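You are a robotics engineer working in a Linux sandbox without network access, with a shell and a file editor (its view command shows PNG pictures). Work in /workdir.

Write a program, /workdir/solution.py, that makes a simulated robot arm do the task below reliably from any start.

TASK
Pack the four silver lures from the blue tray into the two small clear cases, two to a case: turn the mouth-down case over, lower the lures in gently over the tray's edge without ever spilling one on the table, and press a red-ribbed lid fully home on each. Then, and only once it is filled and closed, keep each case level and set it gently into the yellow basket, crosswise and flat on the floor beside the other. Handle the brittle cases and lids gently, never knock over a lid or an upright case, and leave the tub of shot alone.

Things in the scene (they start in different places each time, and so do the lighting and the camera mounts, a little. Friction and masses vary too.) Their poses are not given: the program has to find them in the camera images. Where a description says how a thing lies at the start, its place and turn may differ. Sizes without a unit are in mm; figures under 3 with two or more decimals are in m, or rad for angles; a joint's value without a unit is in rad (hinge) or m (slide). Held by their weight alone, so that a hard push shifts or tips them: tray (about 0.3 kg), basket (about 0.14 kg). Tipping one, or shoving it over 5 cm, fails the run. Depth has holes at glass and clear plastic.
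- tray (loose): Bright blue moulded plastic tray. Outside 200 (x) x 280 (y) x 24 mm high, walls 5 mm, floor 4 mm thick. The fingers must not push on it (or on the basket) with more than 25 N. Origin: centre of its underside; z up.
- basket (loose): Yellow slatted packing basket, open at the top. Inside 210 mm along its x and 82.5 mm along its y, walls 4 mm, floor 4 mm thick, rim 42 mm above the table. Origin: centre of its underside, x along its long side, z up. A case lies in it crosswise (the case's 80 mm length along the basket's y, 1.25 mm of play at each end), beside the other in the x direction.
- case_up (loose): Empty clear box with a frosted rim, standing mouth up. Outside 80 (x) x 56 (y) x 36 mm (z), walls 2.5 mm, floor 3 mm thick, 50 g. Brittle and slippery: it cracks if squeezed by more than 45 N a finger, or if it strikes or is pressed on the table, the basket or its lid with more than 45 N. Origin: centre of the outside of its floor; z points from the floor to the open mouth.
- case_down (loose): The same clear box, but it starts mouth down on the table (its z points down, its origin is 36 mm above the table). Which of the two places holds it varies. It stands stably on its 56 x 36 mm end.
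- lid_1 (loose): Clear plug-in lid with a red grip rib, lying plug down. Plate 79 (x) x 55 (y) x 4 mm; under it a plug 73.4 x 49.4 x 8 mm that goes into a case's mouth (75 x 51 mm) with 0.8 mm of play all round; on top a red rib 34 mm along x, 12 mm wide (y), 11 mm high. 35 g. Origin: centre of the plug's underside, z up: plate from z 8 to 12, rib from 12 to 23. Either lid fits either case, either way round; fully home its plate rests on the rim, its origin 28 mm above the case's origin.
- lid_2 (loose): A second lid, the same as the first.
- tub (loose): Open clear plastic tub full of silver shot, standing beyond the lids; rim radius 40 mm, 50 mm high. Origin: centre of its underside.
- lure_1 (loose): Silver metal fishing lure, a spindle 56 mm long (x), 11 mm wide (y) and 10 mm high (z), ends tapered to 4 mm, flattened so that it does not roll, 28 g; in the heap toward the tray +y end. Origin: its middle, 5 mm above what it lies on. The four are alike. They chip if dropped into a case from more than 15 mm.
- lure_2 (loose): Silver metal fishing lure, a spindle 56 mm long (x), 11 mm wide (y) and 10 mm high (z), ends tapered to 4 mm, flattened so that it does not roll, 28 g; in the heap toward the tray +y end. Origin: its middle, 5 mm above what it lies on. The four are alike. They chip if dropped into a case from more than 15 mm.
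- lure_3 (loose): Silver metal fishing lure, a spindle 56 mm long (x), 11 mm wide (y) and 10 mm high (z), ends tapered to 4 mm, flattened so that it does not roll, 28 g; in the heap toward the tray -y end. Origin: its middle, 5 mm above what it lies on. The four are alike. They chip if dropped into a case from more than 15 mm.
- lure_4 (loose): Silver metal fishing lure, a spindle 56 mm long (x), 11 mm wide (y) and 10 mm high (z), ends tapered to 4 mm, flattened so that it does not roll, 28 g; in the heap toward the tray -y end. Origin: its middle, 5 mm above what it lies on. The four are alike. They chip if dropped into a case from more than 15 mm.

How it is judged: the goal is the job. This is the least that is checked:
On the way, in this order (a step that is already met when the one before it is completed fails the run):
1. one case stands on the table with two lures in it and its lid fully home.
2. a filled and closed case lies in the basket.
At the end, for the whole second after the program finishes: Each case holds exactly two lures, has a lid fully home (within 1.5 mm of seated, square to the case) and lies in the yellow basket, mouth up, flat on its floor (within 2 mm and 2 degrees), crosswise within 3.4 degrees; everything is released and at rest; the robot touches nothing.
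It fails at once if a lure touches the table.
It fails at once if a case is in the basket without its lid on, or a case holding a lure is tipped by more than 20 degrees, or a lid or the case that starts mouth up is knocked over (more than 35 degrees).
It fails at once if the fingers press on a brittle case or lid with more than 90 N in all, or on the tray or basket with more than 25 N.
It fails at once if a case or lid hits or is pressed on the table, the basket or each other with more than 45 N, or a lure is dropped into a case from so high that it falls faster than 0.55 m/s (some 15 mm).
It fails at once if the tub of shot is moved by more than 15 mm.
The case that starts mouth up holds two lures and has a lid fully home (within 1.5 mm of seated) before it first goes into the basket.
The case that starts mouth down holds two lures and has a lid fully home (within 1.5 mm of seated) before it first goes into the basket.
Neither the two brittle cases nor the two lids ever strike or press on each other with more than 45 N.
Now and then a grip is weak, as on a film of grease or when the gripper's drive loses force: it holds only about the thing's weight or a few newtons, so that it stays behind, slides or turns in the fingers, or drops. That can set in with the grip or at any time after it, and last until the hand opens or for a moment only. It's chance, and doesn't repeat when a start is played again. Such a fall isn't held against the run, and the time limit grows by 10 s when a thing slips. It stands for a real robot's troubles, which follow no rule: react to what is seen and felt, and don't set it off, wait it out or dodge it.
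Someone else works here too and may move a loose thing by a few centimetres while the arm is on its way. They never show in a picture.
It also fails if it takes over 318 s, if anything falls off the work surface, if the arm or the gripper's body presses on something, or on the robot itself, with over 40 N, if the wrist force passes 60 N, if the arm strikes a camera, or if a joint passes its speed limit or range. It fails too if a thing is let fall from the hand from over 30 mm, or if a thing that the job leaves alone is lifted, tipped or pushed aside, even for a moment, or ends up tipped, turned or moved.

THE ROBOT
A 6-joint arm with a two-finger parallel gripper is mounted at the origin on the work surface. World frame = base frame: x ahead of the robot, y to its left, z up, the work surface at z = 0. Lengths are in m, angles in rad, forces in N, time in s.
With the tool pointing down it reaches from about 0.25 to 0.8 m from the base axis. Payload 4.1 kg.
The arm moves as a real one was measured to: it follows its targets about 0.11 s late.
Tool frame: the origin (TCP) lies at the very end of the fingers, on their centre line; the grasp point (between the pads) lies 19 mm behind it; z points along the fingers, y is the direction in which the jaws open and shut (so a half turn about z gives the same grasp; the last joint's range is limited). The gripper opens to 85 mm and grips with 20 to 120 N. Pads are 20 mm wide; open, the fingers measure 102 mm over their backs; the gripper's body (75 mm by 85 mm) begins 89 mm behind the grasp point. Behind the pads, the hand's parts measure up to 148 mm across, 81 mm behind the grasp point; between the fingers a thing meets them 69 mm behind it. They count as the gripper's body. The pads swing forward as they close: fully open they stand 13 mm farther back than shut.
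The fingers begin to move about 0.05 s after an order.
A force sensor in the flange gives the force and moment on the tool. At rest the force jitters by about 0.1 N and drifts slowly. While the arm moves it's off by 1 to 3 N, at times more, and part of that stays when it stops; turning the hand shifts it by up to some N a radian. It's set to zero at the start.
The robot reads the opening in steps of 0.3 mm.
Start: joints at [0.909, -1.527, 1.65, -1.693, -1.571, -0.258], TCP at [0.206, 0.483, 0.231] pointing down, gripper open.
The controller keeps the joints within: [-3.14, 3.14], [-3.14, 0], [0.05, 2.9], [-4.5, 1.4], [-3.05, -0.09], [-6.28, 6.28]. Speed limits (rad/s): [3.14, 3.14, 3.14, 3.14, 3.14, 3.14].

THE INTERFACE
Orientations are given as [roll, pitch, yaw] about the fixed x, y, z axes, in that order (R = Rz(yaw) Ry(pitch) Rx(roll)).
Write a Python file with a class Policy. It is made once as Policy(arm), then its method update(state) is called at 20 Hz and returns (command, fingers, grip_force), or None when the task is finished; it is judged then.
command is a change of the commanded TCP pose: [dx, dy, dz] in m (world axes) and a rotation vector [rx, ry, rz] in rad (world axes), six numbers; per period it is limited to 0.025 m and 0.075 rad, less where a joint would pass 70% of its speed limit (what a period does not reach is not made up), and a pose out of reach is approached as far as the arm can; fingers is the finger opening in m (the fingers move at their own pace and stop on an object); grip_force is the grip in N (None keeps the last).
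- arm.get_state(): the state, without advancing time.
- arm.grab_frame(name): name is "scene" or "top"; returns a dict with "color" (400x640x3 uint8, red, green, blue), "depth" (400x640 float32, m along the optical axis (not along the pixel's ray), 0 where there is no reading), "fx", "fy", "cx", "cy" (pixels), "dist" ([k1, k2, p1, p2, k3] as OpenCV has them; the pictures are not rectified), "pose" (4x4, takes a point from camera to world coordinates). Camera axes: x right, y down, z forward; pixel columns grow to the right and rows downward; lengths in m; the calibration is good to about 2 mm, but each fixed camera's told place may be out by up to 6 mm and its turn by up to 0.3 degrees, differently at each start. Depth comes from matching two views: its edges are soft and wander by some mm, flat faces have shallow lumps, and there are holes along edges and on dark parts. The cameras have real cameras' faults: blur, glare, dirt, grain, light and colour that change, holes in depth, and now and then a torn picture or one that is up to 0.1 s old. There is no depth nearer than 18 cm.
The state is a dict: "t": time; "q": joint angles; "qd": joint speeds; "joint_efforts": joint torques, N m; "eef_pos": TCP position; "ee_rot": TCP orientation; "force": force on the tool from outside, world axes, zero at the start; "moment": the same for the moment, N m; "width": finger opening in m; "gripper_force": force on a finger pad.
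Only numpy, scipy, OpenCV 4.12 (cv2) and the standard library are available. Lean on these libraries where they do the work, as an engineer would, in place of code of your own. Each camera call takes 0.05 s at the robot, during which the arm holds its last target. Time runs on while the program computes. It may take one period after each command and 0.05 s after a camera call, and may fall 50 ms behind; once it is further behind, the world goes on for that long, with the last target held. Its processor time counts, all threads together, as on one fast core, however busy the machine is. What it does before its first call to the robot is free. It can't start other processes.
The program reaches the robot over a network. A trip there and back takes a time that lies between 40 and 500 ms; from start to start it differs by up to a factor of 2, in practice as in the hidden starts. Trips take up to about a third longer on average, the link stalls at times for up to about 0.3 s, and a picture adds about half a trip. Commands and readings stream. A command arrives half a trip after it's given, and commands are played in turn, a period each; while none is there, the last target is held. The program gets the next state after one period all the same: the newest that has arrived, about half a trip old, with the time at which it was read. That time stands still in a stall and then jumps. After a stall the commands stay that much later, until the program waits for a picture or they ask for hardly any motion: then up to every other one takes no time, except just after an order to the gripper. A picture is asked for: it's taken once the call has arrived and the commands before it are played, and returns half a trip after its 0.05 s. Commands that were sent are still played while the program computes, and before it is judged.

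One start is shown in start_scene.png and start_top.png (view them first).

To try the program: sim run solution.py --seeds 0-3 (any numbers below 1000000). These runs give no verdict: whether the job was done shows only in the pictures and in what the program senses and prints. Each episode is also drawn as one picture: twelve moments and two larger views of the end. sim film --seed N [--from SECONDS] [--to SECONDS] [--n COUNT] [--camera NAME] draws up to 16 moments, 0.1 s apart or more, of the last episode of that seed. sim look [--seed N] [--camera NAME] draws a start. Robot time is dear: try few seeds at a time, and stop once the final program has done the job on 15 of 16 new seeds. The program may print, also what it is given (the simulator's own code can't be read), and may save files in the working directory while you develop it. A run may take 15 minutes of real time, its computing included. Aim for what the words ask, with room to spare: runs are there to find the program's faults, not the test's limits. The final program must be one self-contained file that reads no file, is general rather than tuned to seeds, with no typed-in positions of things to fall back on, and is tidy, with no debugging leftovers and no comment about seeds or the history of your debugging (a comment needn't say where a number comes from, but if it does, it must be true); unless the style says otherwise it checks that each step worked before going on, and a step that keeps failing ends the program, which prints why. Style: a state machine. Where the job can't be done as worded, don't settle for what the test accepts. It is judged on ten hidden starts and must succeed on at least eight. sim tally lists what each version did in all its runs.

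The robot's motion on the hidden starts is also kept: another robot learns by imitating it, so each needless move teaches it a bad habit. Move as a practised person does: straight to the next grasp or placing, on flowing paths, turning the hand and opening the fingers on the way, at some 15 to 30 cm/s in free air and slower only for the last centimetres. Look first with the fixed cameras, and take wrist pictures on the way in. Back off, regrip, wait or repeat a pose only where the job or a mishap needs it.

View /workdir/start_scene.png

View /workdir/start_top.png

```bash
cd /workdir; ls -la; sim --help; sim run --help; sim look --help; sim film --help; nproc; python3 -V
```

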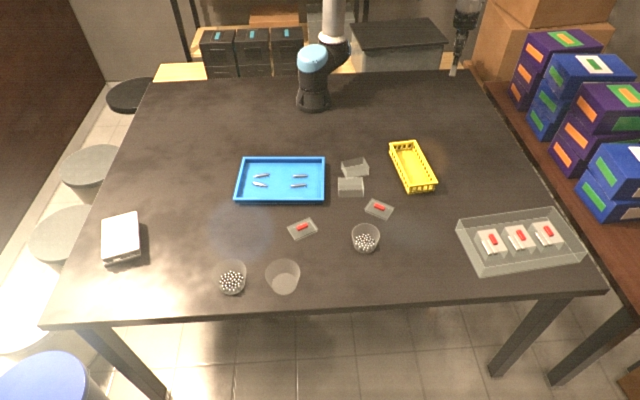

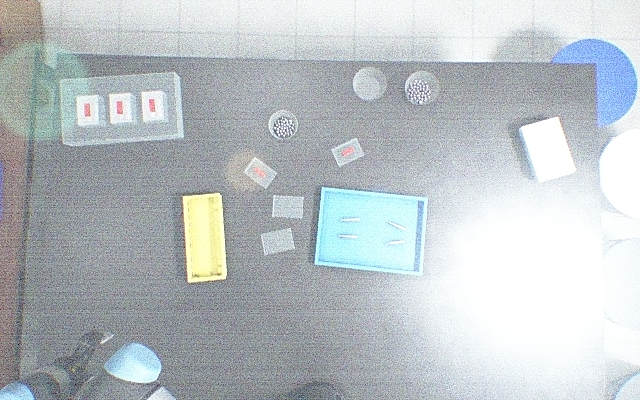

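```text
total 900
drwxr-xr-x  3 agent agent   4096 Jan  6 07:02 .
drwxr-xr-x 23 root  root    4096 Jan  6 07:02 ..
drwxr-xr-x  2 agent agent   4096 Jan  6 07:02 pics
-rw-r--r--  1 agent agent 344374 Jan  1  1970 start_scene.png
-rw-r--r--  1 agent agent 557889 Jan  1  1970 start_top.png
usage: sim [-h] {run,look,film,tally} ...

positional arguments:
  {run,look,film,tally}

options:
  -h, --help            show this help message and exit
usage: sim run [-h] [--seeds SEEDS] [--film] program

positional arguments:
  program

options:
  -h, --help     show this help message and exit
  --seeds SEEDS
  --film
usage: sim look [-h] [--seed SEED] [--camera CAMERA]

options:
  -h, --help       show this help message and exit
  --seed SEED
  --camera CAMERA
usage: sim film [-h] [--seed SEED] [--from START] [--to STOP] [--n N]
                [--camera CAMERA]

options:
  -h, --help       show this help message and exit
  --seed SEED
  --from START
  --to STOP
  --n N
  --camera CAMERA
4
Python 3.13.15
```

```bash
cd /workdir; mkdir -p data; cat > cap.py <<'E'
import numpy as np, pickle, time, os
class Policy:
    def __init__(s, arm):
        s.arm=arm; s.n=0
    def update(s, st):
        if s.n==0:
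            print({k:np.round(v,4) for k,v in st.items()})
            fr=[]
            for i in range(4):
                for c in ("top","scene"):
                    f=s.arm.grab_frame(c); f['name']=c; f['t']=s.arm.get_state()['t']; fr.append(f)
            print([round(f['t'],2) for f in fr])
            k=len(os.listdir('/workdir/data'))
            pickle.dump(fr,open('/workdir/data/c%d_%d.pkl'%(time.time_ns()//1000000,os.getpid()),'wb'))
            for f in fr[:2]: print({k:v for k,v in f.items() if k not in('color','depth')})
        s.n+=1
        return None
E
time sim run cap.py --seeds 0-1; ls -la data pics; sim tally; python3 -c "import matplotlib" ; pip list 2>/dev/null
```

```bash
cd /workdir; time sim look --seed 2; sim look --seed 3 --camera top; ls -la pics
```

```text
seed 0: ran (2.31 s)
  peaks (forces smoothed over 0.04 s; joint_speed as a share of its limit): {'wrist_N': 0.02, 'joint_speed': 0.0}
  printed:
    {'t': np.float64(0.0), 'q': array([ 0.9089, -1.5271,  1.6496, -1.6932, -1.5708, -0.2581]), 'qd': array([ 0.0005, -0.0002, -0.0007, -0.0004, -0.0005,  0.0002]), 'joint_efforts': array([ 2.76000e-02, -2.47529e+01, -2.29598e+01, -2.55480e+00,
            7.00000e-04,  1.36000e-02]), 'eef_pos': array([0.2063, 0.4828, 0.2312]), 'ee_rot': array([-3.1416e+00,  1.0000e-04,  1.1670e+00]), 'force': array([0., 0., 0.]), 'moment': array([-0.0001, -0.0011,  0.0006]), 'gripper_force': np.float64(0.0), 'width': np.float64(0.0853)}
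    [0.1, 0.21, 0.36, 0.47, 0.59, 0.72, 0.88, 0.98]
    {'fx': 487.3, 'fy': 487.3, 'cx': 311.8, 'cy': 169.8, 'dist': array([ 0.16, -0.22,  0.  ,  0.  ,  0.  ]), 'pose': array([[-0.00734603, -0.99548629,  0.09462075,  0.50753977],
           [-0.99997176,  0.00716315, -0.00227227,  0.01323841],
           [ 0.00158423, -0.09463477, -0.9955108 ,  1.34070921],
           [ 0.        ,  0.        ,  0.        ,  1.        ]]), 'name': 'top', 't': 0.1}
    {'fx': 391.97, 'fy': 391.51, 'cx': 324.31, 'cy': 203.04, 'dist': array([-5.293e-02,  5.821e-02,  7.000e-05,  2.400e-04, -1.911e-02]), 'pose': array([[ 0.09584596,  0.73494718, -0.67131676,  1.42489313],
           [ 0.99538049, -0.06698027,  0.06878457, -0.05652275],
           [ 0.00558805, -0.67480833, -0.73797188,  0.93795091],
           [ 0.        ,  0.        ,  0.        ,  1.        ]]), 'name': 'scene', 't': 0.2083}
seed 1: ran (2.43 s)
  peaks (forces smoothed over 0.04 s; joint_speed as a share of its limit): {'wrist_N': 0.02, 'joint_speed': 0.0}
  printed:
    {'t': np.float64(0.0), 'q': array([ 0.9089, -1.5271,  1.6496, -1.6932, -1.5708, -0.2581]), 'qd': array([-0.    ,  0.0002, -0.0006, -0.0001,  0.001 ,  0.0009]), 'joint_efforts': array([  0.035 , -24.7975, -22.943 ,  -2.5498,   0.0382,   0.0316]), 'eef_pos': array([0.2063, 0.4828, 0.2312]), 'ee_rot': array([-3.1416e+00,  1.0000e-04,  1.1670e+00]), 'force': array([0., 0., 0.]), 'moment': array([0.0124, 0.0083, 0.0047]), 'gripper_force': np.float64(0.0), 'width': np.float64(0.0853)}
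    [0.12, 0.25, 0.38, 0.53, 0.68, 0.82, 0.94, 1.1]
    {'fx': 487.3, 'fy': 487.3, 'cx': 311.8, 'cy': 169.8, 'dist': array([ 0.16, -0.22,  0.  ,  0.  ,  0.  ]), 'pose': array([[-2.04357440e-02, -9.94580137e-01,  1.01944745e-01,
             4.89144876e-01],
           [-9.99788809e-01,  2.05507259e-02,  7.76457329e-05,
             2.34922862e-02],
           [-2.17226342e-03, -1.01921629e-01, -9.94790060e-01,
             1.36242095e+00],
           [ 0.00000000e+00,  0.00000000e+00,  0.00000000e+00,
             1.00000000e+00]]), 'name': 'top', 't': 0.1167}
    {'fx': 391.97, 'fy': 391.51, 'cx': 324.31, 'cy': 203.04, 'dist': array([-5.293e-02,  5.821e-02,  7.000e-05,  2.400e-04, -1.911e-02]), 'pose': array([[ 0.12991028,  0.71814562, -0.68365941,  1.42809502],
           [ 0.99150827, -0.08999602,  0.09387258, -0.08019299],
           [ 0.00588755, -0.69004898, -0.72373873,  0.9011349 ],
           [ 0.        ,  0.        ,  0.        ,  1.        ]]), 'name': 'scene', 't': 0.25}
2 run
data:
total 28016
drwxr-xr-x 2 agent agent     4096 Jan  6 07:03 .
drwxr-xr-x 4 agent agent     4096 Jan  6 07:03 ..
-rw-r--r-- 1 agent agent 14339403 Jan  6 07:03 c1799218994022_867.pkl
-rw-r--r-- 1 agent agent 14339403 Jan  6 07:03 c1799218994287_865.pkl

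pics:
total 8
drwxr-xr-x 2 agent agent 4096 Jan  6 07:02 .
drwxr-xr-x 4 agent agent 4096 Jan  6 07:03 ..
version 1, cap.py: 2 runs, on seeds 0-1; peak wrist force 0 N, highest fall 0 mm, largest shift of a thing to be left alone 0 mm
The program as it stands hasn't run.

real	0m9.499s
user	0m0.031s
sys	0m0.012s
Traceback (most recent call last):
  File "<string>", line 1, in <module>
    import matplotlib
ModuleNotFoundError: No module named 'matplotlib'
```

```text
picture: /workdir/pics/look_1.png
picture: /workdir/pics/look_2.png
total 736
drwxr-xr-x 2 agent agent   4096 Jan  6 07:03 .
drwxr-xr-x 4 agent agent   4096 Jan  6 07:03 ..
-rw-r--r-- 1 agent agent 328979 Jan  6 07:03 look_1.png
-rw-r--r-- 1 agent agent 410462 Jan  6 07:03 look_2.png

real	0m3.170s
user	0m0.027s
sys	0m0.012s
```

View /workdir/pics/look_1.png

View /workdir/pics/look_2.png

```bash
cd /workdir; cat > vz.py <<'E'
import numpy as np, cv2, pickle, glob
def proj(f,P):
    T=f['pose']; pc=(P-T[:3,3])@T[:3,:3]
    x=pc[...,0]/pc[...,2]; y=pc[...,1]/pc[...,2]; k1,k2,p1,p2,k3=f['dist']
    r=x*x+y*y; d=1+k1*r+k2*r*r+k3*r**3
    return np.stack([f['fx']*(x*d+2*p1*x*y+p2*(r+2*x*x))+f['cx'], f['fy']*(y*d+p1*(r+2*y*y)+2*p2*x*y)+f['cy']],-1)
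def ortho(f,img,z=0,x0=.25,x1=.85,y0=-.4,y1=.45,res=.001,interp=cv2.INTER_CUBIC):
    X,Y=np.meshgrid(np.arange(x1,x0,-res),np.arange(y1,y0,-res),indexing='ij')
    uv=proj(f,np.stack([X,Y,0*X+z],-1)).astype(np.float32)
    return cv2.remap(img,uv[...,0],uv[...,1],interp)
def cloud(f,d):
    K=np.array([[f['fx'],0,f['cx']],[0,f['fy'],f['cy']],[0,0,1]])
    u,v=np.meshgrid(np.arange(640.),np.arange(400.))
    n=cv2.undistortPoints(np.stack([u,v],-1).reshape(-1,1,2),K,f['dist']).reshape(400,640,2)
    pc=np.concatenate([n,np.ones((400,640,1))],-1)*d[...,None]
    return pc@f['pose'][:3,:3].T+f['pose'][:3,3]
if __name__=='__main__':
  for i,p in enumerate(sorted(glob.glob('data/c*.pkl'))):
    fr=pickle.load(open(p,'rb')); rows=[]
    for c in('top','scene'):
        fs=[f for f in fr if f['name']==c]; f=fs[0]
        m=np.mean([f['color'] for f in fs],0).astype(np.uint8)
        z=cloud(f,f['depth'])[...,2]
        h=cv2.applyColorMap(np.clip((z+.015)/.07*255,0,255).astype(np.uint8),cv2.COLORMAP_JET); h[f['depth']==0]=0
        rows.append(np.hstack([ortho(f,m[...,::-1].copy()),ortho(f,h,interp=0)]))
    cv2.imwrite('pics/o%d.png'%i,np.vstack(rows))
E
python3 vz.py
```

View /workdir/pics/o0.png

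View /workdir/pics/o1.png

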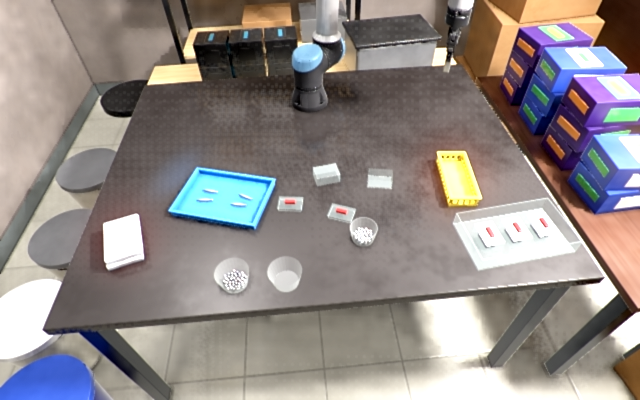

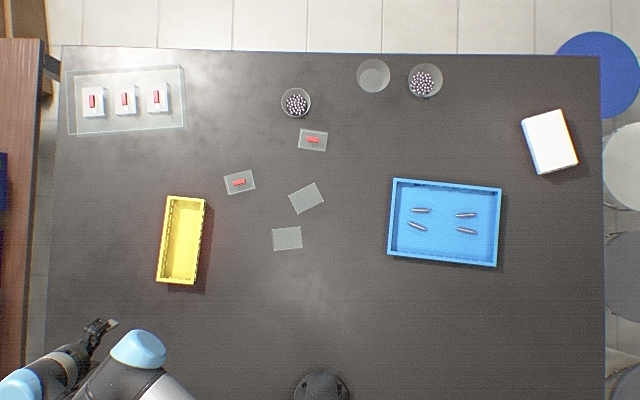

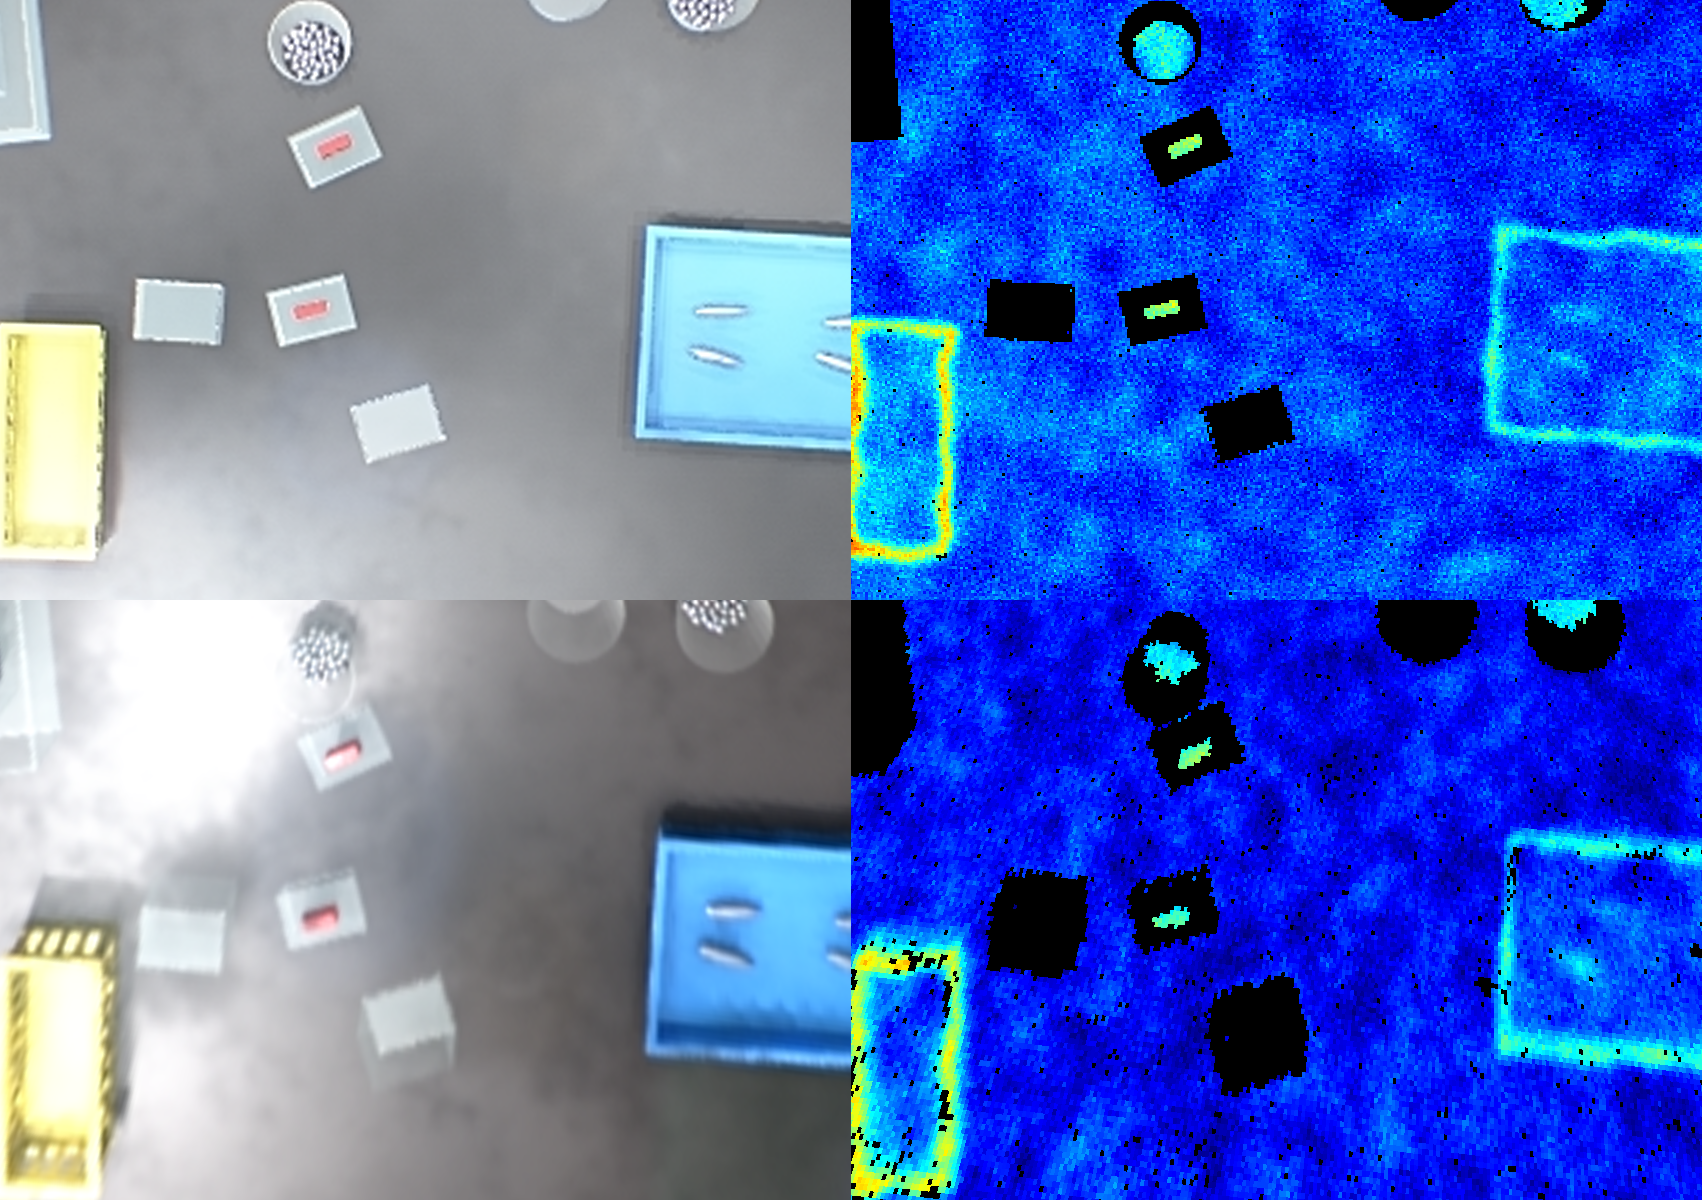

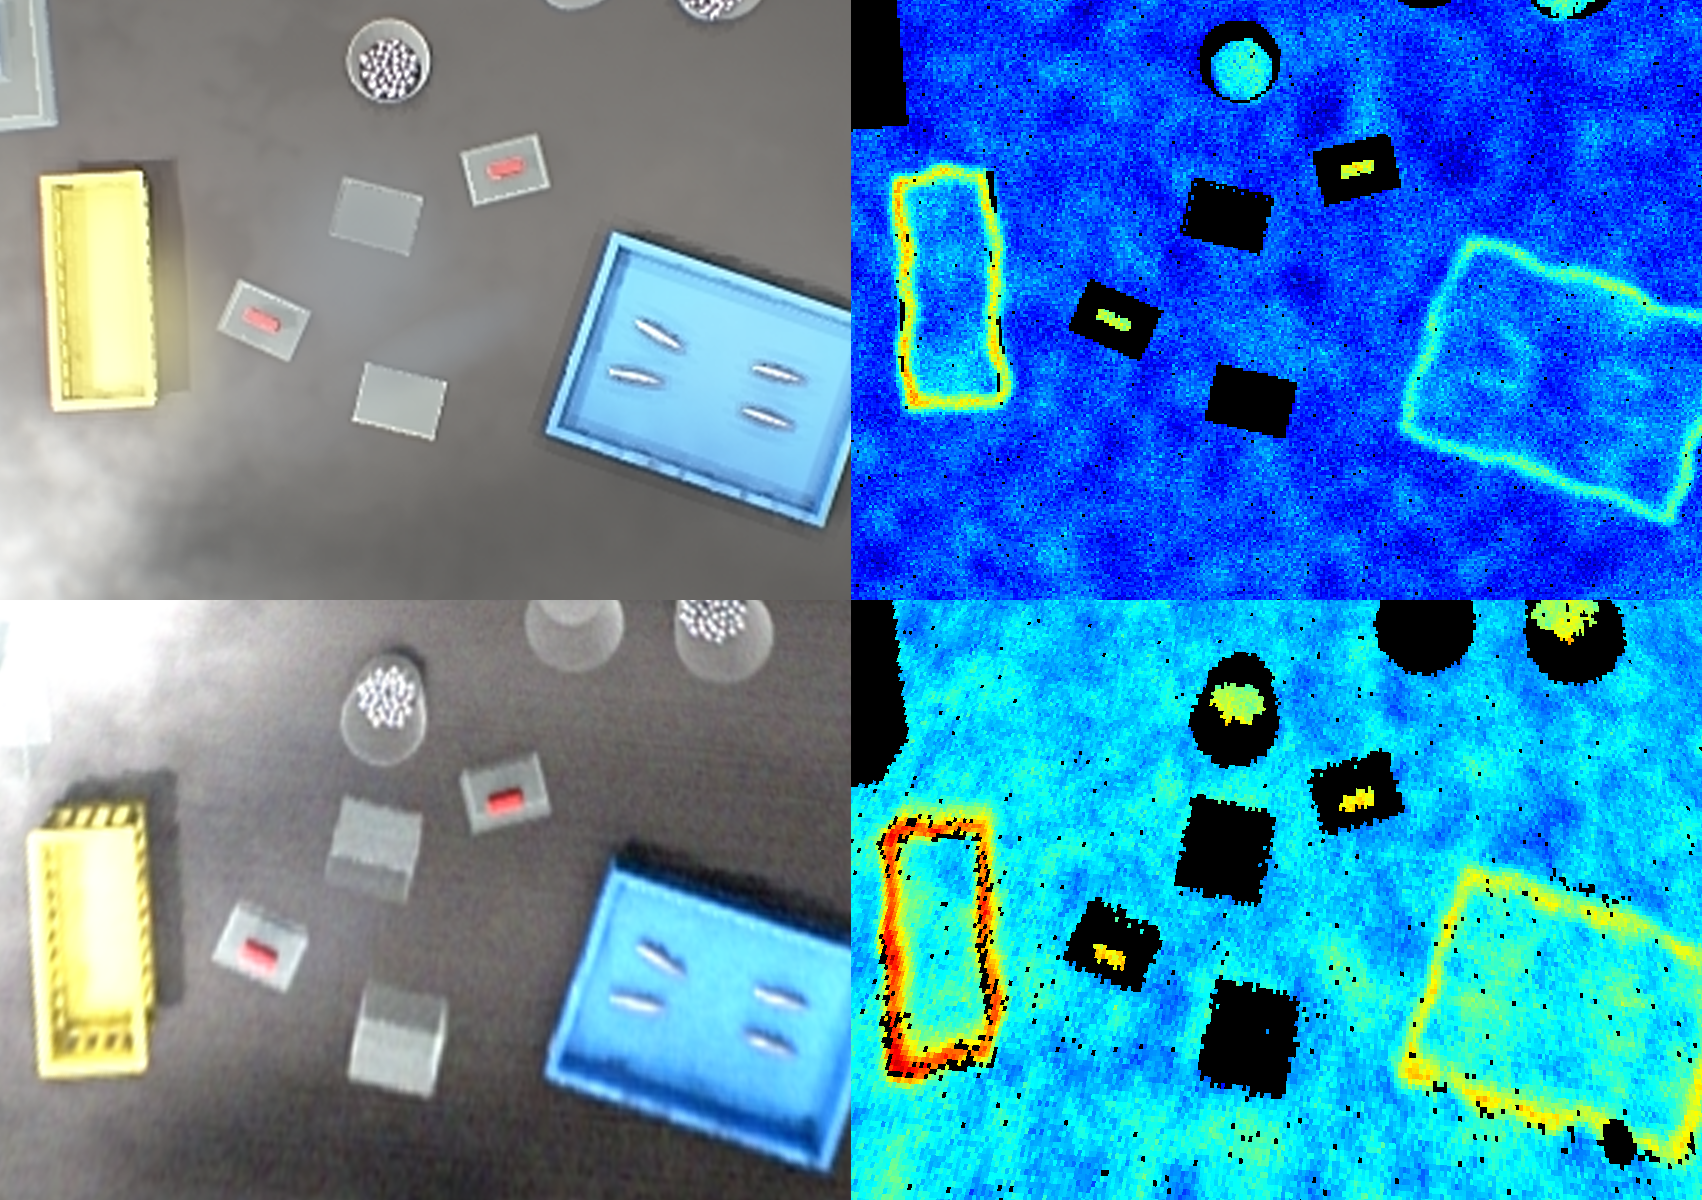

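```bash
cd /workdir; sed -i 's/^            print({k:np.round.*$//; s/^            for f in fr\[:2\].*$//' cap.py; for s in 2 3 4 5 6 7 8 9 10 11 12 13; do sim run cap.py --seeds $s | grep '\['; done; cat > v2.py <<'E'
from vz import *
ims=[];im2=[]
for i,p in enumerate(sorted(glob.glob('data/c*.pkl'))):
    fr=pickle.load(open(p,'rb'))
    for c,L in(('top',ims),('scene',im2)):
        fs=[f for f in fr if f['name']==c]; f=fs[0]
        o=ortho(f,f['color'][...,::-1].copy(),x0=.28,x1=.88,y0=-.55,y1=.55,res=.002); cv2.putText(o,str(i),(5,20),0,.7,(0,0,255),2); L.append(o)
for n,L in(('a',ims),('b',im2)):
    L.append(L[0]*0)
    cv2.imwrite('pics/%s.png'%n,np.vstack([np.hstack(L[i:i+3]) for i in range(0,15,3)]))
E
python3 v2.py
```

View /workdir/pics/a.png

View /workdir/pics/b.png

```text
    [0.22, 0.35, 0.49, 0.62, 0.74, 0.88, 1.02, 1.16]
    [0.08, 0.21, 0.33, 0.44, 0.55, 0.68, 0.78, 0.89]
    [0.11, 0.21, 0.33, 0.44, 0.56, 0.68, 0.79, 0.9]
    [0.1, 0.38, 0.5, 0.62, 0.73, 0.84, 0.96, 1.07]
    [0.12, 0.28, 0.42, 0.57, 0.72, 0.85, 1.22, 1.37]
    [0.1, 0.22, 0.35, 0.47, 0.61, 0.73, 0.86, 0.98]
    [0.12, 0.25, 0.38, 0.52, 0.65, 0.78, 0.9, 1.02]
    [0.1, 0.21, 0.33, 0.44, 0.55, 0.67, 0.8, 0.93]
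    [0.09, 0.21, 0.33, 0.44, 0.56, 0.67, 0.78, 0.89]
    [0.09, 0.21, 0.33, 0.43, 0.54, 0.67, 0.79, 0.91]
    [0.1, 0.21, 0.33, 0.45, 0.57, 0.69, 0.82, 0.93]
    [0.08, 0.21, 0.33, 0.45, 0.57, 0.68, 0.78, 0.91]
```

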